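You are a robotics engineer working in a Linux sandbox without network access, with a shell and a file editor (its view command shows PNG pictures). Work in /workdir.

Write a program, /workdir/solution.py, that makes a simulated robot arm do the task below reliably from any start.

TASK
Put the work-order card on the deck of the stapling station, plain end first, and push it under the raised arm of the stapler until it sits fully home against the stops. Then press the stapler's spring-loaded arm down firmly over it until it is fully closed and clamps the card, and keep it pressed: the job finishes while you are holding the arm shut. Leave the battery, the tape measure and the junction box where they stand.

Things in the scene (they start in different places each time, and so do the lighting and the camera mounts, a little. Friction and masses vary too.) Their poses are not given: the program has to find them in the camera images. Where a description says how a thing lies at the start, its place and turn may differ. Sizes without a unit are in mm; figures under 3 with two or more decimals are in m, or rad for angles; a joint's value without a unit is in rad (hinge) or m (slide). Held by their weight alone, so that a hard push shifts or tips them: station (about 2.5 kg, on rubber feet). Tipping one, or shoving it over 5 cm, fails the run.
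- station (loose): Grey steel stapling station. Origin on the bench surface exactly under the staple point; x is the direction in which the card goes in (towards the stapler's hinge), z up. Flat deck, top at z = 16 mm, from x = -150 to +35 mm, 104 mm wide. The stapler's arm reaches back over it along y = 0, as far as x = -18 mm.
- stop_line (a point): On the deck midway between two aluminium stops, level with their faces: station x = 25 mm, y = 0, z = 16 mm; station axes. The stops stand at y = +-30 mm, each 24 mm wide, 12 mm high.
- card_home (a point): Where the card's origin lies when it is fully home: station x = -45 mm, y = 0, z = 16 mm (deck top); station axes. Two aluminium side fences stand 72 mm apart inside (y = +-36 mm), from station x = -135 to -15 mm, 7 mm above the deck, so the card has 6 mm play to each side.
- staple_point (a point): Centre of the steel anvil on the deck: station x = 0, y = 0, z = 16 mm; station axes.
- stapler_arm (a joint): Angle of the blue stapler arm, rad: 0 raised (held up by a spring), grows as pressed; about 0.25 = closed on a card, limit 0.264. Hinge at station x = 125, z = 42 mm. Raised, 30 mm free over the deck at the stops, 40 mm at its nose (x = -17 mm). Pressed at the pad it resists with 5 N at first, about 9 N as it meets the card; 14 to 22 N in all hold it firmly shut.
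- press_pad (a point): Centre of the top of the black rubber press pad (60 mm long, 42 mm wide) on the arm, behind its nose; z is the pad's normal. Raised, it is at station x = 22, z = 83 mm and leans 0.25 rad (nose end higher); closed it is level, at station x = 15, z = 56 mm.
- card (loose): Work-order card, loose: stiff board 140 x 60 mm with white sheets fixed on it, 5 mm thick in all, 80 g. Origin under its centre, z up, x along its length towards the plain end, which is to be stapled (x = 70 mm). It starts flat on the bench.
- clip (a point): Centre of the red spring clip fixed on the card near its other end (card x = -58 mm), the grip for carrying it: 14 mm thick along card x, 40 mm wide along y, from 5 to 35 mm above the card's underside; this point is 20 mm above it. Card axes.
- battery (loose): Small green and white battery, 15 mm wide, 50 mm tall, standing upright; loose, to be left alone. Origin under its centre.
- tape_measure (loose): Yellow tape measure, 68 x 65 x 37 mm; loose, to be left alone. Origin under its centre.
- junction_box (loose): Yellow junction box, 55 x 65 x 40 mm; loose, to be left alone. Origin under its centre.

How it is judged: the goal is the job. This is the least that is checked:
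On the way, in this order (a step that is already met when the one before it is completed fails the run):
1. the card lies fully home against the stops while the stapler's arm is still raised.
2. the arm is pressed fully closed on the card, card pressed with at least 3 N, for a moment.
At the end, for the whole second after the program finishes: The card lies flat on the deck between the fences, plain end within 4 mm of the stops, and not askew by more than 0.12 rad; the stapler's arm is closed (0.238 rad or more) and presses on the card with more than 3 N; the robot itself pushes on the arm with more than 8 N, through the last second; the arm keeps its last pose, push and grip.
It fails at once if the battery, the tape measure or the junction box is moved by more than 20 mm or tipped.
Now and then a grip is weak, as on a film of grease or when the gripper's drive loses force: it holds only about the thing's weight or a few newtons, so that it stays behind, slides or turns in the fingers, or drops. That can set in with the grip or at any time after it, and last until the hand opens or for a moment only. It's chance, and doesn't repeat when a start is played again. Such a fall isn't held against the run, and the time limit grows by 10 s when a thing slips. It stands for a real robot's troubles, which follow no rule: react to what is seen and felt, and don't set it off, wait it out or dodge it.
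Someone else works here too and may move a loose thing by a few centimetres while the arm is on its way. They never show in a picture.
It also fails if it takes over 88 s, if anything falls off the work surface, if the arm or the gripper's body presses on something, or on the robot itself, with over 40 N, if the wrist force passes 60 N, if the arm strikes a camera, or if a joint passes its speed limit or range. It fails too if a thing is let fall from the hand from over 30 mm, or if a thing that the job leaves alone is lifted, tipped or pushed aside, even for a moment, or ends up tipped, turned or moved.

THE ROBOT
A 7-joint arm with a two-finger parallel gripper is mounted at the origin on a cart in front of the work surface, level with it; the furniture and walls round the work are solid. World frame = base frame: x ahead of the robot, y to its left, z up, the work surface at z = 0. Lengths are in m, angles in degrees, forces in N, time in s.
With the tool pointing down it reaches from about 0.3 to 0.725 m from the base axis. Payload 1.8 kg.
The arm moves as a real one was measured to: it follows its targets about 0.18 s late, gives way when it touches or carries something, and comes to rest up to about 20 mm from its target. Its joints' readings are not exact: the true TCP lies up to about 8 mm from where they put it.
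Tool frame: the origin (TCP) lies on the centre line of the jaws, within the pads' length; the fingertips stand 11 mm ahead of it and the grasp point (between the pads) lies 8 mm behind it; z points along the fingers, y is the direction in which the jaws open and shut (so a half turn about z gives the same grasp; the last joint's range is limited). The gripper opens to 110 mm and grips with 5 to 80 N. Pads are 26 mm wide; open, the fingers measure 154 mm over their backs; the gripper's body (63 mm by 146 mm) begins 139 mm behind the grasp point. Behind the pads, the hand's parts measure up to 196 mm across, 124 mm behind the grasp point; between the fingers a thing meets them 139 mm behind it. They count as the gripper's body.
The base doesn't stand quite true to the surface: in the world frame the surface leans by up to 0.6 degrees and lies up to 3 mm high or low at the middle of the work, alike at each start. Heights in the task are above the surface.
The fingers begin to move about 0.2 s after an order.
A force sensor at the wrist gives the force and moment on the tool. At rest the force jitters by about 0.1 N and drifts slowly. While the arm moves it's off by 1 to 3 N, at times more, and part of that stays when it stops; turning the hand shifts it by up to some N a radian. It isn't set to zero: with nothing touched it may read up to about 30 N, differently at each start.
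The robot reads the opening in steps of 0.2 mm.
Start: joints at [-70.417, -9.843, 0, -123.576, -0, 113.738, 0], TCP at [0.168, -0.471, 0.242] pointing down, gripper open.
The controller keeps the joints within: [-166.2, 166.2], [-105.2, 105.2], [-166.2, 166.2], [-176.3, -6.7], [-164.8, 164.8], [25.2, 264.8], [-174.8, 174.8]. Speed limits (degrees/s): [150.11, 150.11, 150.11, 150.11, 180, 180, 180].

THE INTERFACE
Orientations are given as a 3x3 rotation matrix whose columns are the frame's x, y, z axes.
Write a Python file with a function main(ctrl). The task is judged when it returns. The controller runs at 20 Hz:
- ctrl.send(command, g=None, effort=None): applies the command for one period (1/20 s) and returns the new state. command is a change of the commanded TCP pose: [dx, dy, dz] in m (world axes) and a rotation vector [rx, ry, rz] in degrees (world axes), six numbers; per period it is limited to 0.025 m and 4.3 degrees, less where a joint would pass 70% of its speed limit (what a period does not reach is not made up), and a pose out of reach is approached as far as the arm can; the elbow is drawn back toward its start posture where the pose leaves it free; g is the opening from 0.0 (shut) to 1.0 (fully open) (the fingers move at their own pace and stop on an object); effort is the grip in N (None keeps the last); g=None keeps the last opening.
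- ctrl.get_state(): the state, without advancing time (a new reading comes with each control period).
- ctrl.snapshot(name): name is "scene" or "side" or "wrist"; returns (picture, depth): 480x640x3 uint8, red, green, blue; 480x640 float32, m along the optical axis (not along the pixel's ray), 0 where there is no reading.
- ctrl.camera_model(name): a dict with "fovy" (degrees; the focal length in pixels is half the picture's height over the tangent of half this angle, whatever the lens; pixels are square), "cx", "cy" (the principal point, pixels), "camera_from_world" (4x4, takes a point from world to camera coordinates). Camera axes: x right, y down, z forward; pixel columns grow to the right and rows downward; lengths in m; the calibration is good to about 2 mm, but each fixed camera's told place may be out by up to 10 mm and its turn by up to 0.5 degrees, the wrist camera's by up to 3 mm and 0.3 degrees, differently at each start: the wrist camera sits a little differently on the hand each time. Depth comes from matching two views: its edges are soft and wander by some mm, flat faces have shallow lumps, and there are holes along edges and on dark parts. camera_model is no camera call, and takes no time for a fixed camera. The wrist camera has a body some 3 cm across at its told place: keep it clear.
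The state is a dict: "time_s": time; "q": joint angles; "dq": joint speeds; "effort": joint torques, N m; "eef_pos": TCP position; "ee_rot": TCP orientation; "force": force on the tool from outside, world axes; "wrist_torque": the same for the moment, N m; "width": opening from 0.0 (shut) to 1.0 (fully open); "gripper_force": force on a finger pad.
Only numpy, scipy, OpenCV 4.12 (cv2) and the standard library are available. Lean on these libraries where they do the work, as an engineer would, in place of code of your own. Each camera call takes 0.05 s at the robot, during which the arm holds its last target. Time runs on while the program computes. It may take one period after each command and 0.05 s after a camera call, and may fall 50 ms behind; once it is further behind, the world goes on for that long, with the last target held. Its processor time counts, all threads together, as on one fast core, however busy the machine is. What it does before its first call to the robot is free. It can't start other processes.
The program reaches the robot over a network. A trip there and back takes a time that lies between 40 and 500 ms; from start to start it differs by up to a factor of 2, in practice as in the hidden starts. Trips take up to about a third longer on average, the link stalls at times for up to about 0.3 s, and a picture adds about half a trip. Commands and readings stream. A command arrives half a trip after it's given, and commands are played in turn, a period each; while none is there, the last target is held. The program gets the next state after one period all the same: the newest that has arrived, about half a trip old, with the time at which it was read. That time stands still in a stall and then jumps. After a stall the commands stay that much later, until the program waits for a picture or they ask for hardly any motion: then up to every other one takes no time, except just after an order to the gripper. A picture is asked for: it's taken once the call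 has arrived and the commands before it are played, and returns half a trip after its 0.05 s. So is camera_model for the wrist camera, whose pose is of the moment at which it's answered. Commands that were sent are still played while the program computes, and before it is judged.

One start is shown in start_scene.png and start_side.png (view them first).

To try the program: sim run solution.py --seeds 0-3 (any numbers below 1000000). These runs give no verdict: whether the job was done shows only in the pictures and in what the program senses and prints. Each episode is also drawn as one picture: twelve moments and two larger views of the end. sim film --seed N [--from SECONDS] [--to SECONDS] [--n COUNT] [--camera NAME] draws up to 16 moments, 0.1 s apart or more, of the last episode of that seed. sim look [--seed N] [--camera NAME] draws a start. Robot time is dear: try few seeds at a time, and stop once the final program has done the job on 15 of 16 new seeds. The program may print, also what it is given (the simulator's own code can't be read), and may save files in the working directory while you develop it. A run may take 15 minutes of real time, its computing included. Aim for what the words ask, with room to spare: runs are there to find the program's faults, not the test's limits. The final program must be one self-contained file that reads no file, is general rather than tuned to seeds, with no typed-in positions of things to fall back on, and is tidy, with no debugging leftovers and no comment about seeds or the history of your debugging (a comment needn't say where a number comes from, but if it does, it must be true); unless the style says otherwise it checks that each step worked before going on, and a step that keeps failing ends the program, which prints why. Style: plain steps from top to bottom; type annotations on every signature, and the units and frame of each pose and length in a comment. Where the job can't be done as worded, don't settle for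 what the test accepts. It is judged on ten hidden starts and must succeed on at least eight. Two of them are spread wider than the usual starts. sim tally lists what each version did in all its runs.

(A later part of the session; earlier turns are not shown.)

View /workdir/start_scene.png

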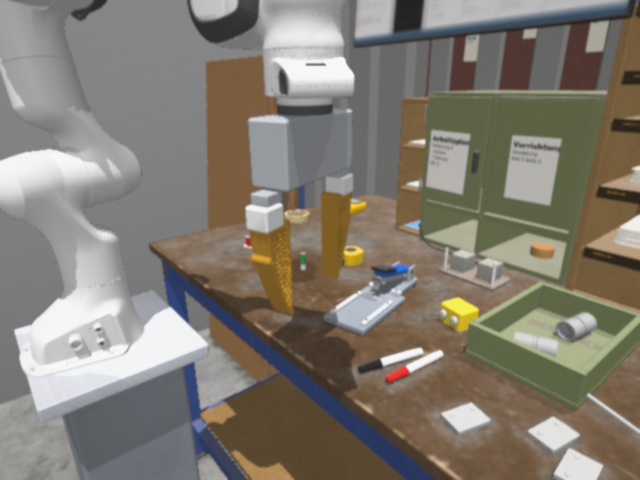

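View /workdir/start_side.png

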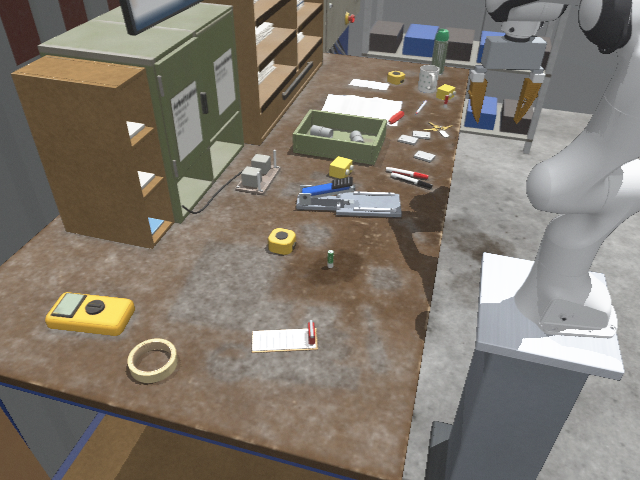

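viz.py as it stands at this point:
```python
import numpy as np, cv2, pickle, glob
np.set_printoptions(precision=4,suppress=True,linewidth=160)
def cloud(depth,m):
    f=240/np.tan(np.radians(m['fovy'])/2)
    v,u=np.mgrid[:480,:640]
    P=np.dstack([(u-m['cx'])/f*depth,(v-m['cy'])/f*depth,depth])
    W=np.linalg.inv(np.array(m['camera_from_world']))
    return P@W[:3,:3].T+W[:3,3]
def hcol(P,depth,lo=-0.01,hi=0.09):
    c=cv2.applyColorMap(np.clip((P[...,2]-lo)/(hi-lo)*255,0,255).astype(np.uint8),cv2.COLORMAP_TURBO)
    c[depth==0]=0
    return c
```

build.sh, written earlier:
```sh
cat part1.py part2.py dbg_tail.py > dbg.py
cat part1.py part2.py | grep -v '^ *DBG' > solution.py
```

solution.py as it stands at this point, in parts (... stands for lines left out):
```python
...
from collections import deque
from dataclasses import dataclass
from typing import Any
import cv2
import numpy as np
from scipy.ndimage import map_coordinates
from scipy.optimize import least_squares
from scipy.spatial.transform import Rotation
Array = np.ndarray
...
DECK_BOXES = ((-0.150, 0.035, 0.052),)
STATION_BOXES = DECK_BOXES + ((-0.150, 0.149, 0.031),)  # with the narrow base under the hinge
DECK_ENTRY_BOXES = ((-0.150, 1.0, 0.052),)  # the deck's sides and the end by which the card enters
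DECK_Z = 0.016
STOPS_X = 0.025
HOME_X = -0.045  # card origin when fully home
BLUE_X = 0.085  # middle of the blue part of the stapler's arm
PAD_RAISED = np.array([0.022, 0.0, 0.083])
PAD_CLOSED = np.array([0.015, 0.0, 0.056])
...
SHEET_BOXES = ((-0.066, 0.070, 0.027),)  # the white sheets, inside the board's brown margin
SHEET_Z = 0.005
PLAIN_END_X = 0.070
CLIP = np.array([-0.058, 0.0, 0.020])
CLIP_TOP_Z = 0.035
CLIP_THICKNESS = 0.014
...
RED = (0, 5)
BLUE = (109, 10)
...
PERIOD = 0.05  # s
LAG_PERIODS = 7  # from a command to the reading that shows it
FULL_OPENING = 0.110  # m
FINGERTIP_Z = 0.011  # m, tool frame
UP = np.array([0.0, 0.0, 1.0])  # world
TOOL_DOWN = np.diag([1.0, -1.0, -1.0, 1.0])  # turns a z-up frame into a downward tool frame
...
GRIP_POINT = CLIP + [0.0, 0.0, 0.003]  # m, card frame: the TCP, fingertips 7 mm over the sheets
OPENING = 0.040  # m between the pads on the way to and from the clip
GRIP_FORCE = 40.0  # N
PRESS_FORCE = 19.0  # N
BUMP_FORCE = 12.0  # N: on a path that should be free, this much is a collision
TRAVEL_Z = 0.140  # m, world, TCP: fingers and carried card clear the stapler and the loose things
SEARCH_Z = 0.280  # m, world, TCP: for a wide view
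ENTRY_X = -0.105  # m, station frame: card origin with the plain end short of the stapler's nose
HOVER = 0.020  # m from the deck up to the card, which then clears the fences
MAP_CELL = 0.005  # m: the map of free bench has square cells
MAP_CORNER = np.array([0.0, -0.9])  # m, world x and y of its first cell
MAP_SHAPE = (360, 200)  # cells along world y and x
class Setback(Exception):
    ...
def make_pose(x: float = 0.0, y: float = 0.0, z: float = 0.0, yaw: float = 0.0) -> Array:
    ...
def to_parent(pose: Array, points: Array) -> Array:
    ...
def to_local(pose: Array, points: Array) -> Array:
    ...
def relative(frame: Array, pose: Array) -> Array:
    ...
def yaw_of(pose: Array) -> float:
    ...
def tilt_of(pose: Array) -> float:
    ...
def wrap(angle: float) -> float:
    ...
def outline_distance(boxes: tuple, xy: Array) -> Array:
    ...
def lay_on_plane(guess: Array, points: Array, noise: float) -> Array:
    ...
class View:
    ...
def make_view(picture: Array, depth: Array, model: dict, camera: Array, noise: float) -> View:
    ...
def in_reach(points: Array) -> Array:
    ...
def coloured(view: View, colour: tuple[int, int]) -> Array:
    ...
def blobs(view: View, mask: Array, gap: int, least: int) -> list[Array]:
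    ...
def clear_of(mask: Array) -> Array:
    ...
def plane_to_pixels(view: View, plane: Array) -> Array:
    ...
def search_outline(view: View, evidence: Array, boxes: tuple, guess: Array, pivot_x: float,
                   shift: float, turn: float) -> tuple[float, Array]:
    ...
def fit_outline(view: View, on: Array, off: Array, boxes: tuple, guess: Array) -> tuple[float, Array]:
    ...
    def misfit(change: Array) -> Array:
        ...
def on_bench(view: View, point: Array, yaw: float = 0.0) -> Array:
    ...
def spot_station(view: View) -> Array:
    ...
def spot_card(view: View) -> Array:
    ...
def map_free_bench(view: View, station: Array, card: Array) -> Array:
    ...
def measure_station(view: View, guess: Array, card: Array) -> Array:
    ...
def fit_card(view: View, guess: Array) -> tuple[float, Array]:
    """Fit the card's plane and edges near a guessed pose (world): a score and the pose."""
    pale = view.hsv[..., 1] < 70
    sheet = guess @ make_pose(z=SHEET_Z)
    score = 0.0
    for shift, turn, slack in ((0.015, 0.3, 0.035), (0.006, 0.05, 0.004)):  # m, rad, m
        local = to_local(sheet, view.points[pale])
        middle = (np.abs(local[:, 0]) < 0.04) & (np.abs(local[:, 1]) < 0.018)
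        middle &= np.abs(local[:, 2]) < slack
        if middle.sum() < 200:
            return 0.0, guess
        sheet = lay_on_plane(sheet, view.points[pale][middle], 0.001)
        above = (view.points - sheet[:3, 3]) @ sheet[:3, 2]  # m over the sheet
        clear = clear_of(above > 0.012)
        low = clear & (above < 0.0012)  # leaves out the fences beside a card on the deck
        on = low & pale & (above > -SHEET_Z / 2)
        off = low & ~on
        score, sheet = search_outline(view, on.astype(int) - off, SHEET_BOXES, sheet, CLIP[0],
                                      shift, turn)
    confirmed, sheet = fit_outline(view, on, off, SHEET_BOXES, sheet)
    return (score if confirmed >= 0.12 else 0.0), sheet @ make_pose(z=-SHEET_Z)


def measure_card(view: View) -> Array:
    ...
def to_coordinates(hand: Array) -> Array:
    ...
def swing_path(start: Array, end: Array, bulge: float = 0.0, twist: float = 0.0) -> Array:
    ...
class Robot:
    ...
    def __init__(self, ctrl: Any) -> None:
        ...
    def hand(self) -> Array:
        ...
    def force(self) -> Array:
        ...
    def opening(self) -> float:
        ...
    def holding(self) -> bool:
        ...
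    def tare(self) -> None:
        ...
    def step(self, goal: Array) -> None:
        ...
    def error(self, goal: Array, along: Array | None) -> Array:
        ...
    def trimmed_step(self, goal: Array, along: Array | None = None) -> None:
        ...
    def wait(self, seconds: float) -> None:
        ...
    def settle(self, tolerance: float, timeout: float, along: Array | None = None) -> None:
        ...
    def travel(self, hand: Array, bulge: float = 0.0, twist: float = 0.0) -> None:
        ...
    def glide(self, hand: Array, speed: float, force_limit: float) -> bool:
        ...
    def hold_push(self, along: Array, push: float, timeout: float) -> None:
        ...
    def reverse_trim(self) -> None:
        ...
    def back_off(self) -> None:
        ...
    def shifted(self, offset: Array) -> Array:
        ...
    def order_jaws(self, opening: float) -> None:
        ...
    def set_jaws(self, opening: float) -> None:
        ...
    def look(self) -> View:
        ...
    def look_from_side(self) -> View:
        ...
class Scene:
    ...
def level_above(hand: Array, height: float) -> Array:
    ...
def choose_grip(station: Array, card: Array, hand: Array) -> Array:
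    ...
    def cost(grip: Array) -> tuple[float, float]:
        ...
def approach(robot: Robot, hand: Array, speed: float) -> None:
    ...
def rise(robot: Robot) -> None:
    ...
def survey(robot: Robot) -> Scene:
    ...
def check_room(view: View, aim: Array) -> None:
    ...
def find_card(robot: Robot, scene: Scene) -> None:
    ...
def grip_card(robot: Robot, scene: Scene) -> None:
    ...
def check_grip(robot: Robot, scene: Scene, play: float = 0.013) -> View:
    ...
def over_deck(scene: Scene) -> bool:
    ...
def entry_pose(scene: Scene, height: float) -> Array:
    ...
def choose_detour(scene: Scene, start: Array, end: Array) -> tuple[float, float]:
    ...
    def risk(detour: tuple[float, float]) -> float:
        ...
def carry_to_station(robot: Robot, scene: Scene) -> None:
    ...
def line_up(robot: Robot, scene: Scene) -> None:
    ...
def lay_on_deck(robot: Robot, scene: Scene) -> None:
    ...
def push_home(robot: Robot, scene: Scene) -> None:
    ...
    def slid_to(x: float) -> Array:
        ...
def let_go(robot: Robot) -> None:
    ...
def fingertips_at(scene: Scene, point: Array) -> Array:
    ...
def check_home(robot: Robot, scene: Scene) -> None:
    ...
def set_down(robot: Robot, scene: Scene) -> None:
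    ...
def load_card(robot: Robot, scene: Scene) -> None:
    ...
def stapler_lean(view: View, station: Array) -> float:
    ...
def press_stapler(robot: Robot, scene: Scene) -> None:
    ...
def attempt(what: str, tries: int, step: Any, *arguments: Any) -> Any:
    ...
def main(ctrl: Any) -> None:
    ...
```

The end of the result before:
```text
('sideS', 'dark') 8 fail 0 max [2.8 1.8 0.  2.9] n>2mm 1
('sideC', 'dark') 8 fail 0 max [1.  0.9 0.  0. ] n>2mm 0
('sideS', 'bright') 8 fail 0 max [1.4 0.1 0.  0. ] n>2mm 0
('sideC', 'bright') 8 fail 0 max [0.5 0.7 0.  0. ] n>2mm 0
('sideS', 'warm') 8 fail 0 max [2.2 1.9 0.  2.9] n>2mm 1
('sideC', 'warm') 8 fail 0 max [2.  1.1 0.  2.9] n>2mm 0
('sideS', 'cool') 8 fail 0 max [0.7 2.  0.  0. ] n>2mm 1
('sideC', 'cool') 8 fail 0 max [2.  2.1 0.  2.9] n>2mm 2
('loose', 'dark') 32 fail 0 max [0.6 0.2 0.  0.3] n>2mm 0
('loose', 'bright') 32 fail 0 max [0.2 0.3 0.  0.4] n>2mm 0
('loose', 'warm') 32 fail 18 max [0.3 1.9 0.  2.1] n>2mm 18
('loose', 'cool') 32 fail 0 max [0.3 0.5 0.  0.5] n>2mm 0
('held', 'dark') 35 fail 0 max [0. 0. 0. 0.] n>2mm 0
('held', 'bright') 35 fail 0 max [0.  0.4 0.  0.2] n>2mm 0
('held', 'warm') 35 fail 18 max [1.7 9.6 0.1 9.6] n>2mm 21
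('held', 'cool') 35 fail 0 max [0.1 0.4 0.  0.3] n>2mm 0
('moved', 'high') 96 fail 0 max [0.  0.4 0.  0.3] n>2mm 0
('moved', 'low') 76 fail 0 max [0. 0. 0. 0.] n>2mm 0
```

```bash
cd /workdir; cat > an9.py <<'E'
from viz import *
exec(open('dbg.py').read())
for fn in sorted(glob.glob('d/r_*'))[1:9]:
    sh=pickle.load(open(fn,'rb'))['shots'];A=[];B=[]
    for i in (1,2,-3,-2):
        v=make_view(*sh[i][1:5],.001);c=measure_card(v);l=to_local(c,v.points)
        f=(abs(l[...,2]-.004)<.003)&(abs(l[...,0])<.045)
        A.append(v.hsv[f&(abs(l[...,1])<.024)][:,1]);B.append(v.hsv[f&(abs(abs(l[...,1])-.0287)<.0006)][:,1])
    print(fn,'sheet',np.percentile(np.concatenate(A),[5,50,90,97]),'margin',np.percentile(np.concatenate(B),[3,10,50,90]))
E
python3 an9.py
```

```text
d/r_215119673.pkl sheet [ 7. 13. 45. 49.] margin [127. 137. 151. 161.]
d/r_215120332.pkl sheet [ 1.  5. 22. 24.] margin [ 69.16 114.   160.   166.  ]
d/r_215122944.pkl sheet [ 1. 27. 30. 31.] margin [ 93.13 116.   145.   153.  ]
d/r_215200513.pkl sheet [ 1.  7. 36. 37.] margin [100. 134. 156. 164.]
d/r_215203292.pkl sheet [ 0.  1. 41. 46.] margin [ 96.1 117.  163.  171. ]
d/r_215204682.pkl sheet [ 0.  6. 29. 30.] margin [ 42.42  95.   142.   151.  ]
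d/r_215207171.pkl sheet [ 1. 29. 35. 37.] margin [103.06 124.   159.   167.  ]
d/r_215229481.pkl sheet [ 0. 30. 51. 57.] margin [141.14 159.   177.   184.  ]
```

```bash
cd /workdir; sed -i 's/pale = view.hsv\[..., 1\] < 70/pale = view.hsv[..., 1] < 95  # paper, also in shadow, but not the brown board/' part1.py; sh build.sh; python3 an8.py | tail -10; cat -n solution.py
```

```text
('loose', 'dark') 32 fail 0 max [0.6 0.2 0.  0.4] n>2mm 0
('loose', 'bright') 32 fail 0 max [0.2 0.6 0.  0.8] n>2mm 0
('loose', 'warm') 32 fail 0 max [0.2 0.6 0.  0.7] n>2mm 0
('loose', 'cool') 32 fail 0 max [0.3 0.9 0.  1. ] n>2mm 0
('held', 'dark') 35 fail 0 max [0. 0. 0. 0.] n>2mm 0
('held', 'bright') 35 fail 0 max [0.1 0.2 0.  0.2] n>2mm 0
('held', 'warm') 35 fail 0 max [0.1 2.2 0.  2.1] n>2mm 1
('held', 'cool') 35 fail 0 max [0.1 0.4 0.  0.3] n>2mm 0
('moved', 'high') 96 fail 0 max [0.  0.4 0.  0.3] n>2mm 0
('moved', 'low') 76 fail 0 max [0. 0. 0. 0.] n>2mm 0
     1	"""Put the work-order card home in the stapling station, then hold the stapler shut on it.
     2	
     3	Lengths are in m, angles in rad, forces in N and times in s. A pose is a 4x4 matrix that takes
     4	points from a thing's own frame to its parent frame, which is the world unless a comment says
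     5	otherwise. The station, card and tool frames are those of the task description.
     6	"""
     7	from collections import deque
     8	from dataclasses import dataclass
     9	from typing import Any
    10	
    11	import cv2
    12	import numpy as np
    13	from scipy.ndimage import map_coordinates
    14	from scipy.optimize import least_squares
    15	from scipy.spatial.transform import Rotation
    16	
    17	Array = np.ndarray
    18	
    19	# Station, m, station frame. A box is (x min, x max, half width).
    20	DECK_BOXES = ((-0.150, 0.035, 0.052),)
    21	STATION_BOXES = DECK_BOXES + ((-0.150, 0.149, 0.031),)  # with the narrow base under the hinge
    22	DECK_ENTRY_BOXES = ((-0.150, 1.0, 0.052),)  # the deck's sides and the end by which the card enters
    23	DECK_Z = 0.016
    24	STOPS_X = 0.025
    25	HOME_X = -0.045  # card origin when fully home
    26	BLUE_X = 0.085  # middle of the blue part of the stapler's arm
    27	PAD_RAISED = np.array([0.022, 0.0, 0.083])
    28	PAD_CLOSED = np.array([0.015, 0.0, 0.056])
    29	
    30	# Card, m, card frame.
    31	SHEET_BOXES = ((-0.066, 0.070, 0.027),)  # the white sheets, inside the board's brown margin
    32	SHEET_Z = 0.005
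    33	PLAIN_END_X = 0.070
    34	CLIP = np.array([-0.058, 0.0, 0.020])
    35	CLIP_TOP_Z = 0.035
    36	CLIP_THICKNESS = 0.014
    37	
    38	# Colours: OpenCV hue (0..179) and the spread allowed round it.
    39	RED = (0, 5)
    40	BLUE = (109, 10)
    41	
    42	# Robot.
    43	PERIOD = 0.05  # s
    44	LAG_PERIODS = 7  # from a command to the reading that shows it
    45	FULL_OPENING = 0.110  # m
    46	FINGERTIP_Z = 0.011  # m, tool frame
    47	UP = np.array([0.0, 0.0, 1.0])  # world
    48	TOOL_DOWN = np.diag([1.0, -1.0, -1.0, 1.0])  # turns a z-up frame into a downward tool frame
    49	
    50	# The job.
    51	GRIP_POINT = CLIP + [0.0, 0.0, 0.003]  # m, card frame: the TCP, fingertips 7 mm over the sheets
    52	OPENING = 0.040  # m between the pads on the way to and from the clip
    53	GRIP_FORCE = 40.0  # N
    54	PRESS_FORCE = 19.0  # N
    55	BUMP_FORCE = 12.0  # N: on a path that should be free, this much is a collision
    56	TRAVEL_Z = 0.140  # m, world, TCP: fingers and carried card clear the stapler and the loose things
    57	SEARCH_Z = 0.280  # m, world, TCP: for a wide view
    58	ENTRY_X = -0.105  # m, station frame: card origin with the plain end short of the stapler's nose
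    59	HOVER = 0.020  # m from the deck up to the card, which then clears the fences
    60	MAP_CELL = 0.005  # m: the map of free bench has square cells
    61	MAP_CORNER = np.array([0.0, -0.9])  # m, world x and y of its first cell
    62	MAP_SHAPE = (360, 200)  # cells along world y and x
    63	
    64	
    65	class Setback(Exception):
    66	    """A step did not work; the message says why."""
    67	
    68	
    69	# ---------------------------------------------------------------- geometry
    70	
    71	def make_pose(x: float = 0.0, y: float = 0.0, z: float = 0.0, yaw: float = 0.0) -> Array:
    72	    """Pose shifted by x, y, z (m) and turned by yaw (rad) about z, in its parent frame."""
    73	    cos, sin = np.cos(yaw), np.sin(yaw)
    74	    return np.array([[cos, -sin, 0, x], [sin, cos, 0, y], [0, 0, 1, z], [0, 0, 0, 1]])
    75	
    76	
    77	def to_parent(pose: Array, points: Array) -> Array:
    78	    """Points (m) of the pose's own frame, in its parent frame."""
    79	    return points @ pose[:3, :3].T + pose[:3, 3]
    80	
    81	
    82	def to_local(pose: Array, points: Array) -> Array:
    83	    """Points (m) of the pose's parent frame, in its own frame."""
    84	    return (points - pose[:3, 3]) @ pose[:3, :3]
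    85	
    86	
    87	def relative(frame: Array, pose: Array) -> Array:
    88	    """The pose, expressed in the frame; both have the same parent."""
    89	    return np.linalg.inv(frame) @ pose
    90	
    91	
    92	def yaw_of(pose: Array) -> float:
    93	    """Heading (rad) of the pose's x axis in its parent frame."""
    94	    return float(np.arctan2(pose[1, 0], pose[0, 0]))
    95	
    96	
    97	def tilt_of(pose: Array) -> float:
    98	    """Angle (rad) between the z axes of the pose and of its parent frame."""
    99	    return float(np.arccos(np.clip(pose[2, 2], -1.0, 1.0)))
   100	
   101	
   102	def wrap(angle: float) -> float:
   103	    """The same angle (rad) within -pi..pi."""
   104	    return (angle + np.pi) % (2 * np.pi) - np.pi
   105	
   106	
   107	def outline_distance(boxes: tuple, xy: Array) -> Array:
   108	    """Signed distance (m, negative inside) of points (m, the boxes' frame) from the outline."""
   109	    distances = []
   110	    for low, high, half_width in boxes:
   111	        dx = np.maximum(low - xy[..., 0], xy[..., 0] - high)
   112	        dy = np.abs(xy[..., 1]) - half_width
   113	        outside = np.hypot(np.maximum(dx, 0), np.maximum(dy, 0))
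   114	        distances.append(outside + np.minimum(np.maximum(dx, dy), 0))
   115	    return np.min(distances, axis=0)
   116	
   117	
   118	def lay_on_plane(guess: Array, points: Array, noise: float) -> Array:
   119	    """Tilt and raise a pose until its xy plane fits most of the points (m, world; noise in m)."""
   120	    local = to_local(guess, points[::max(1, len(points) // 1500)])
   121	    terms = np.column_stack([local[:, :2], np.ones(len(local))])
   122	    plane = np.array([0.0, 0.0, np.median(local[:, 2])])
   123	    for scale in (3 * noise, noise):
   124	        plane = least_squares(lambda p: terms @ p - local[:, 2], plane, jac=lambda p: terms.copy(),
   125	                              loss="arctan", f_scale=scale, x_scale="jac").x
   126	    change = make_pose(z=plane[2])
   127	    change[:3, :3] = Rotation.align_vectors([-plane[0], -plane[1], 1], [0, 0, 1])[0].as_matrix()
   128	    return guess @ change
   129	
   130	
   131	# ---------------------------------------------------------------- seeing
   132	
   133	@dataclass
   134	class View:
   135	    """One picture with its depth."""
   136	    hsv: Array  # OpenCV's 8-bit hue, saturation and value
   137	    points: Array  # m, world, one per pixel, NaN without a reading
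   138	    projection: Array  # 3x4, world (m) to pixels
   139	    bench: Array  # pose whose xy plane is the bench as this picture shows it, world
   140	    height: Array  # m above the bench, one per pixel
   141	
   142	
   143	def make_view(picture: Array, depth: Array, model: dict, camera: Array, noise: float) -> View:
   144	    """Build a view; camera is its pose (world) and noise the roughness of its depth (m)."""
   145	    rows, columns = depth.shape
   146	    focal = rows / 2 / np.tan(np.radians(model["fovy"]) / 2)
   147	    lens = np.array([[focal, 0, model["cx"]], [0, focal, model["cy"]], [0, 0, 1]])
   148	    depth = cv2.medianBlur(depth, 5)
   149	    depth[depth == 0] = np.nan
   150	    v, u = np.mgrid[:rows, :columns]
   151	    rays = np.dstack([(u - model["cx"]) / focal, (v - model["cy"]) / focal, np.ones(u.shape)])
   152	    points = to_parent(camera, rays * depth[..., None])
   153	    low = points[in_reach(points) & (np.abs(points[..., 2]) < 0.03)]
   154	    if len(low) < 1000:
   155	        raise Setback("the bench is not in the picture")
   156	    bench = lay_on_plane(np.eye(4), low, noise)
   157	    return View(cv2.cvtColor(picture, cv2.COLOR_RGB2HSV), points, lens @ np.linalg.inv(camera)[:3],
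   158	                bench, (points - bench[:3, 3]) @ bench[:3, 2])
   159	
   160	
   161	def in_reach(points: Array) -> Array:
   162	    """Which points (m, world) lie in front of the robot and roughly within its reach."""
   163	    return (points[..., 0] > 0.2) & (np.hypot(points[..., 0], points[..., 1]) < 0.88)
   164	
   165	
   166	def coloured(view: View, colour: tuple[int, int]) -> Array:
   167	    """Mask of the pixels of a strong colour on or just above the bench."""
   168	    hue, spread = colour
   169	    off_hue = np.abs((view.hsv[..., 0].astype(int) - hue + 90) % 180 - 90)
   170	    strong = (view.hsv[..., 1] > 130) & (view.hsv[..., 2] > 45)
   171	    near_bench = in_reach(view.points) & (view.height > -0.01) & (view.height < 0.12)
   172	    return (off_hue <= spread) & strong & near_bench
   173	
   174	
   175	def blobs(view: View, mask: Array, gap: int, least: int) -> list[Array]:
   176	    """Points (m, world) of each patch of the mask; gap and least size are in pixels."""
   177	    count, labels = cv2.connectedComponents(cv2.dilate(mask.astype(np.uint8), np.ones((gap, gap))))
   178	    labels, points = labels[mask], view.points[mask]
   179	    patches = [points[labels == label] for label in range(1, count)]
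   180	    return [patch for patch in patches if len(patch) >= least]
   181	
   182	
   183	def clear_of(mask: Array) -> Array:
   184	    """Mask of the pixels outside the blurred depth edge of the things in the given mask."""
   185	    return cv2.dilate(mask.astype(np.uint8), np.ones((11, 11))) == 0
   186	
   187	
   188	def plane_to_pixels(view: View, plane: Array) -> Array:
   189	    """Homography from x, y (m) in the pose's own frame to the view's pixels."""
   190	    return (view.projection @ plane)[:, [0, 1, 3]]
   191	
   192	
   193	def search_outline(view: View, evidence: Array, boxes: tuple, guess: Array, pivot_x: float,
   194	                   shift: float, turn: float) -> tuple[float, Array]:
   195	    """Slide and turn an outline over a picture that is positive on the thing and negative off it.
   196	
   197	    guess is the pose of the thing's top face (world). It turns by up to turn (rad) about the point
   198	    at pivot_x (m, its own frame) and slides by up to shift (m). Gives a score (at most 1) and the
   199	    best pose.
   200	    """
   201	    cell = 0.003  # m: size of a template cell
   202	    rim = 0.3 * boxes[0][2]  # m: width of the empty band expected round the outline
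   203	    half_width = boxes[0][2] + rim
   204	    xs = np.arange(min(box[0] for box in boxes) - rim, max(box[1] for box in boxes) + rim, cell)
   205	    ys = np.arange(-half_width, half_width, cell)
   206	    distance = outline_distance(boxes, np.dstack(np.meshgrid(xs, ys)))
   207	    expected = -np.sign(distance) * (distance < rim)
   208	    # The second channel makes a contradiction cost three times what an agreement gains.
   209	    template = np.dstack([2 * expected, -np.abs(expected)]).astype(np.float32)
   210	    evidence = np.dstack([evidence, np.abs(evidence)]).astype(np.float32)
   211	    margin = round(shift / cell)
   212	    cells = np.array([[cell, 0, xs[0] - margin * cell], [0, cell, ys[0] - margin * cell], [0, 0, 1]])
   213	    size = (len(xs) + 2 * margin, len(ys) + 2 * margin)
   214	    best = (-np.inf, guess)
   215	    for yaw in np.linspace(-turn, turn, 2 * round(turn / 0.05) + 1):
   216	        turned = guess @ make_pose(pivot_x, yaw=yaw) @ make_pose(-pivot_x)
   217	        flat = cv2.warpPerspective(evidence, plane_to_pixels(view, turned) @ cells, size,
   218	                                   flags=cv2.INTER_LINEAR | cv2.WARP_INVERSE_MAP)
   219	        _, score, _, (u, v) = cv2.minMaxLoc(cv2.matchTemplate(flat, template, cv2.TM_CCORR))
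   220	        if score > best[0]:
   221	            best = (score, turned @ make_pose((u - margin) * cell, (v - margin) * cell))
   222	    return best[0] / np.abs(expected).sum(), best[1]
   223	
   224	
   225	def fit_outline(view: View, on: Array, off: Array, boxes: tuple, guess: Array) -> tuple[float, Array]:
   226	    """Refine the pose of a top face (world) on the border between the masks on and off it.
   227	
   228	    Gives the length of outline (m) that the border confirms, and the pose.
   229	    """
   230	    cross = cv2.getStructuringElement(cv2.MORPH_CROSS, (3, 3))
   231	    border = (on & (cv2.dilate(off.astype(np.uint8), cross) > 0)
   232	              | off & (cv2.dilate(on.astype(np.uint8), cross) > 0))
   233	    v, u = np.nonzero(border)
   234	    mapped = np.column_stack([u, v, np.ones(len(u))]) @ np.linalg.inv(plane_to_pixels(view, guess)).T
   235	    points = np.column_stack([mapped[:, :2] / mapped[:, 2:], np.zeros(len(u))])  # m, guess frame
   236	    points = points[np.abs(outline_distance(boxes, points)) < 0.008]
   237	    if len(points) < 50:
   238	        return 0.0, guess
   239	
   240	    def misfit(change: Array) -> Array:
   241	        """Distances (m) from the outline after a change of x, y (m) and yaw (rad)."""
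   242	        return outline_distance(boxes, to_local(make_pose(*change[:2], yaw=change[2]), points))
   243	
   244	    fit = least_squares(misfit, np.zeros(3), loss="cauchy", f_scale=0.001, x_scale=[1, 1, 10])
   245	    change = make_pose(*fit.x[:2], yaw=fit.x[2])
   246	    low = min(box[0] for box in boxes)
   247	    agreeing = to_local(change, points[np.abs(fit.fun) < 0.002])
   248	    step = 0.01  # m: the outline is counted in pieces of this length
   249	    pieces = np.unique(np.round((agreeing[:, :2] - [low, 0]) / step), axis=0)
   250	    return step * len(pieces), guess @ change
   251	
   252	
   253	def on_bench(view: View, point: Array, yaw: float = 0.0) -> Array:
   254	    """Pose (world) on the bench under a point (m, world), headed at yaw (rad, world)."""
   255	    x, y, _ = to_local(view.bench, point)
   256	    return view.bench @ make_pose(x, y, yaw=yaw)
   257	
   258	
   259	def spot_station(view: View) -> Array:
   260	    """Rough station pose (world) from afar: a raised plate of the right shape under a blue arm."""
   261	    evidence = np.nan_to_num(np.clip(view.height / (DECK_Z / 2) - 1, -1, 1))
   262	    found = [search_outline(view, evidence, STATION_BOXES,
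   263	                            on_bench(view, blue.mean(axis=0)) @ make_pose(-BLUE_X, z=DECK_Z),
   264	                            BLUE_X, 0.02, np.pi)
   265	             for blue in blobs(view, coloured(view, BLUE) & (view.height > 0.03), 3, 30)]
   266	    score, deck = max(found, key=lambda item: item[0], default=(0.0, None))
   267	    if score < -0.1:
   268	        raise Setback("the station is not to be seen")
   269	    return deck @ make_pose(z=-DECK_Z)
< truncated lines 280-622 >
...  612	        raise Setback("the hand met something on its way")
   613	
   614	
   615	def rise(robot: Robot) -> None:
   616	    """Take the hand straight up to travel height."""
   617	    if robot.goal[2] < TRAVEL_Z - 0.005:
   618	        if robot.glide(robot.shifted(UP * (TRAVEL_Z - robot.goal[2])), 0.15, BUMP_FORCE):
   619	            robot.back_off()
   620	            raise Setback("the hand is caught on something and cannot rise")
   621	
   622	
   623	def survey(robot: Robot) -> Scene:
   624	    """Find the station and the card roughly."""
   625	    view = robot.look_from_side()
   626	    station, card = spot_station(view), spot_card(view)
   627	    return Scene(station, card, choose_grip(station, card, robot.hand),
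   628	                 map_free_bench(view, station, card))
   629	
   630	
   631	def check_room(view: View, aim: Array) -> None:
   632	    """Check in a view from travel height that the open fingers can reach a tool pose (world)."""
   633	    x, y, z = np.abs(to_local(aim @ make_pose(z=-0.025), view.points[clear_of(view.height > 0.1)])).T
   634	    in_the_way = (x < 0.015) & (np.abs(y - OPENING / 2 - 0.004) < 0.010) & (z < 0.028)
   635	    if in_the_way.sum() > 80:
   636	        raise Setback("something stands too close to the clip for the fingers to get at it")
   637	
   638	
   639	def find_card(robot: Robot, scene: Scene) -> None:
   640	    """Go over the card and measure it; look more widely if it is not there."""
   641	    rise(robot)
   642	    robot.order_jaws(OPENING)
   643	    for height in (TRAVEL_Z, SEARCH_Z):
   644	        scene.grip = choose_grip(scene.station, scene.card, robot.hand)
   645	        robot.travel(level_above(scene.card @ scene.grip, height))
   646	        try:
   647	            view = robot.look()
   648	            scene.card = measure_card(view)
   649	        except Setback as why:
   650	            print(f"Looking further: {why}.")
   651	            continue
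   652	        scene.grip = choose_grip(scene.station, scene.card, robot.hand)
   653	        check_room(view, scene.card @ scene.grip)
   654	        return
   655	    scene.card = spot_card(robot.look_from_side())
   656	    raise Setback("the card is not where it was expected")
   657	
   658	
   659	def grip_card(robot: Robot, scene: Scene) -> None:
   660	    """Stop over the clip until a fresh look agrees with the aim, then go down and grip it."""
   661	    standoff = make_pose(z=-0.045)  # tool frame: the fingertips clear the clip
   662	    for _ in range(3):
   663	        aim = scene.card @ scene.grip
   664	        if tilt_of(scene.card) > 0.6:
   665	            raise Setback("the card lies too steeply to be gripped")
   666	        far = np.linalg.norm((aim - robot.hand)[:2, 3]) > 0.04
   667	        if far or abs(wrap(yaw_of(aim) - yaw_of(robot.hand))) > 0.3:
   668	            rise(robot)
   669	            robot.travel(level_above(aim, TRAVEL_Z))
   670	        approach(robot, aim @ standoff, 0.10)
   671	        robot.settle(0.003, 1.0, UP)
   672	        scene.card = measure_card(robot.look())
   673	        change = relative(aim, scene.card @ scene.grip)
   674	        if np.linalg.norm(change[:3, 3]) < 0.008 and abs(yaw_of(change)) < 0.08:
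   675	            break
   676	    else:
   677	        raise Setback("the card does not stay where it is")
   678	    robot.tare()
   679	    approach(robot, scene.card @ scene.grip @ make_pose(z=-0.030), 0.05)
   680	    approach(robot, scene.card @ scene.grip, 0.04)
   681	    robot.settle(0.002, 1.5)
   682	    robot.set_jaws(0.0)
   683	    if abs(robot.opening - CLIP_THICKNESS) > 0.005:
   684	        raise Setback("the jaws did not close on the clip")
   685	
   686	
   687	def check_grip(robot: Robot, scene: Scene, play: float = 0.013) -> View:
   688	    """Measure how the card sits in the hand, allowing play (m); gives the view for further use."""
   689	    if not robot.holding:
   690	        raise Setback("the card slipped out of the fingers")
   691	    view = robot.look()
   692	    score, card = fit_card(view, robot.hand @ np.linalg.inv(scene.grip))
   693	    if score < 0.15:
   694	        raise Setback("the card is not seen in the fingers")
   695	    scene.card, scene.grip = card, relative(card, robot.hand)
   696	    if tilt_of(scene.grip @ TOOL_DOWN) > 0.12 or np.abs(scene.grip[1:3, 3] - GRIP_POINT[1:]).max() > play:
   697	        raise Setback("the card has slid or turned in the fingers")
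   698	    return view
   699	
   700	
   701	def over_deck(scene: Scene) -> bool:
   702	    """Whether the card lies on or just over the deck, pointing roughly the right way."""
   703	    card = relative(scene.station, scene.card)
   704	    inside = outline_distance(DECK_BOXES, card[:3, 3]) < 0
   705	    return bool(inside and abs(yaw_of(card)) < 0.6 and card[2, 3] < DECK_Z + 2 * HOVER)
   706	
   707	
   708	def entry_pose(scene: Scene, height: float) -> Array:
   709	    """Tool pose (world) that holds the card at the entry, at height (m) over the deck."""
   710	    return scene.station @ make_pose(ENTRY_X, z=DECK_Z + height) @ scene.grip
   711	
   712	
   713	def choose_detour(scene: Scene, start: Array, end: Array) -> tuple[float, float]:
   714	    """Bulge (m) and twist (rad) of a swing that keeps the card over free bench, should it fall.
   715	
   716	    start and end are tool coordinates (world).
   717	    """
   718	    spine = np.linspace(0.0, PLAIN_END_X - CLIP[0] - 0.02, 6)  # m from the clip along the card
   719	
   720	    def risk(detour: tuple[float, float]) -> float:
   721	        """Grows as the card nears things or the edge, and a little with the detour's size."""
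   722	        x, y, _, yaw, _, _ = swing_path(start, end, *detour).T
   723	        radius = np.hypot(x, y)
   724	        wrist = np.abs(yaw - np.arctan2(y, x))  # rad, about the last joint's angle
   725	        for values, low, high in ((radius, 0.33, 0.70), (wrist, 0.0, 2.7)):
   726	            ends = values[[0, -1]]
   727	            if values.min() < min(low, *ends) - 1e-6 or values.max() > max(high, *ends) + 1e-6:
   728	                return np.inf
   729	        heading = yaw - yaw_of(scene.grip)
   730	        xs, ys = x + np.outer(spine, np.cos(heading)), y + np.outer(spine, np.sin(heading))
   731	        room = map_coordinates(scene.free_bench, [(ys - MAP_CORNER[1]) / MAP_CELL,
   732	                                                  (xs - MAP_CORNER[0]) / MAP_CELL], order=1)
   733	        nearness = np.exp(-room.min(axis=0) / 0.025).mean()
   734	        return nearness + 0.03 * abs(detour[0]) + 0.01 * abs(detour[1])
   735	
   736	    return min(((0.025 * bulge, 0.3 * twist) for bulge in range(-8, 7) for twist in range(-5, 6)), key=risk)
   737	
   738	
   739	def carry_to_station(robot: Robot, scene: Scene) -> None:
   740	    """Lift the card and, unless it is on the deck already, bring it high over the entry."""
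   741	    on_deck = over_deck(scene)
   742	    robot.reverse_trim()
   743	    robot.glide(robot.shifted(UP * (0.015 if on_deck else 0.030)), 0.05, BUMP_FORCE)
   744	    view = check_grip(robot, scene, 0.006)
   745	    if robot.state["gripper_force"] < GRIP_FORCE / 4:
   746	        raise Setback("the grip is too weak to carry the card")
   747	    if not on_deck:
   748	        rise(robot)
   749	        if not robot.holding:
   750	            raise Setback("the card slipped out of the fingers")
   751	        over_entry = level_above(entry_pose(scene, HOVER), TRAVEL_Z)
   752	        robot.travel(over_entry, *choose_detour(scene, robot.goal, to_coordinates(over_entry)))
   753	        view = check_grip(robot, scene)
   754	    scene.station = measure_station(view, scene.station, scene.card)
   755	
   756	
   757	def line_up(robot: Robot, scene: Scene) -> None:
   758	    """Hover just over the fences until one picture shows the card in line with them."""
   759	    if not over_deck(scene):
   760	        approach(robot, level_above(entry_pose(scene, HOVER), TRAVEL_Z - 0.01), 0.08)
   761	    for _ in range(6):
   762	        approach(robot, entry_pose(scene, HOVER), 0.08)
   763	        robot.settle(0.0015, 1.5, UP)
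   764	        view = check_grip(robot, scene)
   765	        scene.station = measure_station(view, scene.station, scene.card)
   766	        card = relative(scene.station, scene.card)
   767	        ends = to_parent(card, np.array([[-PLAIN_END_X, 0, 0], [PLAIN_END_X, 0, 0]]))  # m, station
   768	        if np.abs(ends[:, 1]).max() < 0.003 and abs(card[0, 3] - ENTRY_X) < 0.008:
   769	            return
   770	    raise Setback("the card does not come into line with the fences")
   771	
   772	
   773	def lay_on_deck(robot: Robot, scene: Scene) -> None:
   774	    """Lower the card until it is felt on the deck, and check that it is between the fences."""
   775	    robot.tare()
   776	    touched = robot.glide(entry_pose(scene, -0.016), 0.012, 2.0)
   777	    view = check_grip(robot, scene)
   778	    scene.station = measure_station(view, scene.station, scene.card)
   779	    card = relative(scene.station, scene.card)
   780	    if not touched or card[2, 3] > DECK_Z + 0.004:
   781	        raise Setback("the card did not come down on the deck between the fences")
   782	
   783	
   784	def push_home(robot: Robot, scene: Scene) -> None:
   785	    """Slide the card along the deck until the stops are felt; check_home judges the result."""
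   786	    def slid_to(x: float) -> Array:
   787	        """Tool pose (world) with the card's origin at x (m, station frame) on the deck."""
   788	        return scene.station @ make_pose(x, z=DECK_Z + 0.0005) @ scene.grip
   789	
   790	    if not robot.glide(slid_to(HOME_X - 0.004), 0.025, 6.0):
   791	        robot.glide(slid_to(HOME_X + 0.030), 0.015, 5.0)
   792	    robot.wait(0.3)
   793	    scene.card = robot.hand @ np.linalg.inv(scene.grip)
   794	    # Ease the push, or the hand would spring forward as it opens.
   795	    robot.glide(robot.shifted(-0.007 * scene.station[:3, 0]), 0.03, BUMP_FORCE)
   796	
   797	
   798	def let_go(robot: Robot) -> None:
   799	    """Open the jaws and take the hand up and away."""
   800	    robot.set_jaws(OPENING)
   801	    rise(robot)
   802	
   803	
   804	def fingertips_at(scene: Scene, point: Array) -> Array:
   805	    """Tool pose (world) with the fingertips at a point (m, station frame), turned as for the clip."""
   806	    return scene.station @ make_pose(*point + UP * FINGERTIP_Z, yaw_of(scene.grip)) @ TOOL_DOWN
   807	
   808	
   809	def check_home(robot: Robot, scene: Scene) -> None:
   810	    """Go over the press pad and check that the card lies flat and straight against the stops."""
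   811	    robot.order_jaws(0.0)
   812	    robot.travel(level_above(fingertips_at(scene, PAD_RAISED), TRAVEL_Z))
   813	    view = robot.look()
   814	    scene.card = measure_card(view)
   815	    scene.station = measure_station(view, scene.station, scene.card)
   816	    card = relative(scene.station @ make_pose(HOME_X, z=DECK_Z), scene.card)
   817	    if tilt_of(card) > 0.04 or abs(card[2, 3]) > 0.0025 or abs(yaw_of(card)) > 0.07:
   818	        raise Setback("the card does not lie flat and straight between the fences")
   819	    if card[0, 3] < -0.003:
   820	        raise Setback(f"the card lies {-1000 * card[0, 3]:.0f} mm short of the stops")
   821	
   822	
   823	def set_down(robot: Robot, scene: Scene) -> None:
   824	    """After a setback, lower a card that is still held until it rests, and let go."""
   825	    if robot.holding:
   826	        robot.glide(robot.shifted(UP * min(0.0, 0.07 - robot.goal[2])), 0.06, 4.0)
   827	        robot.glide(robot.shifted(UP * -robot.goal[2]), 0.02, 4.0)
   828	    scene.card = robot.last_held @ np.linalg.inv(scene.grip)
   829	    let_go(robot)
   830	
   831	
   832	def load_card(robot: Robot, scene: Scene) -> None:
   833	    """Take the card from wherever it lies and put it home in the station."""
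   834	    find_card(robot, scene)
   835	    try:
   836	        grip_card(robot, scene)
   837	    except Setback:
   838	        let_go(robot)
   839	        raise
   840	    try:
   841	        carry_to_station(robot, scene)
   842	        line_up(robot, scene)
   843	        lay_on_deck(robot, scene)
   844	        push_home(robot, scene)
   845	    except Setback:
   846	        set_down(robot, scene)
   847	        raise
   848	    let_go(robot)
   849	    check_home(robot, scene)
   850	
   851	
   852	def stapler_lean(view: View, station: Array) -> float:
   853	    """Slope (rad) of the blue arm's top towards its nose: about 0.25 raised and 0 closed."""
   854	    inner = cv2.erode(coloured(view, BLUE).astype(np.uint8), np.ones((9, 9))) > 0
   855	    top = inner & (np.abs(to_local(station, view.points)[..., 1]) < 0.010)
   856	    if top.sum() < 200:
   857	        raise Setback("the stapler's arm is not to be seen")
   858	    arm = lay_on_plane(station @ make_pose(BLUE_X), view.points[top], 0.001)
   859	    return float(relative(station, arm)[0, 2])
   860	
   861	
   862	def press_stapler(robot: Robot, scene: Scene) -> None:
   863	    """Press the pad down with the shut fingertips, and stay there."""
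   864	    approach(robot, fingertips_at(scene, PAD_RAISED + [0, 0, 0.015]), 0.06)
   865	    robot.settle(0.002, 1.5, UP)
   866	    robot.tare()
   867	    for point in (PAD_RAISED, PAD_CLOSED, PAD_CLOSED - [0, 0, 0.06]):
   868	        if robot.glide(fingertips_at(scene, point), 0.025, PRESS_FORCE - 6.0):
   869	            break
   870	    robot.hold_push(-scene.station[:3, 2], PRESS_FORCE, 5.0)
   871	    robot.wait(0.5)
   872	    lean = stapler_lean(robot.look(), scene.station)
   873	    if abs(robot.force[2] - PRESS_FORCE) > 4.0:
   874	        raise Setback(f"the push on the stapler is {robot.force[2]:.0f} N")
   875	    if lean > 0.03:
   876	        raise Setback(f"the stapler's arm is still {lean:.2f} rad open")
   877	
   878	
   879	def attempt(what: str, tries: int, step: Any, *arguments: Any) -> Any:
   880	    """Run a step until it works; the last setback is passed on."""
   881	    for number in range(1, tries + 1):
   882	        try:
   883	            return step(*arguments)
   884	        except Setback as why:
   885	            print(f"{what}, try {number}: {why}.")
   886	    raise Setback(f"{what} failed {tries} times")
   887	
   888	
   889	def main(ctrl: Any) -> None:
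   890	    """Do the job, or print why not."""
   891	    robot = Robot(ctrl)
   892	    try:
   893	        scene = attempt("Finding the station and the card", 3, survey, robot)
   894	        attempt("Putting the card home", 5, load_card, robot, scene)
   895	        attempt("Pressing the stapler shut", 3, press_stapler, robot, scene)
   896	    except Setback as why:
   897	        print(f"Stopped: {why}.")
   898	        return
   899	    print("The card is home and the stapler is held shut on it.")
```

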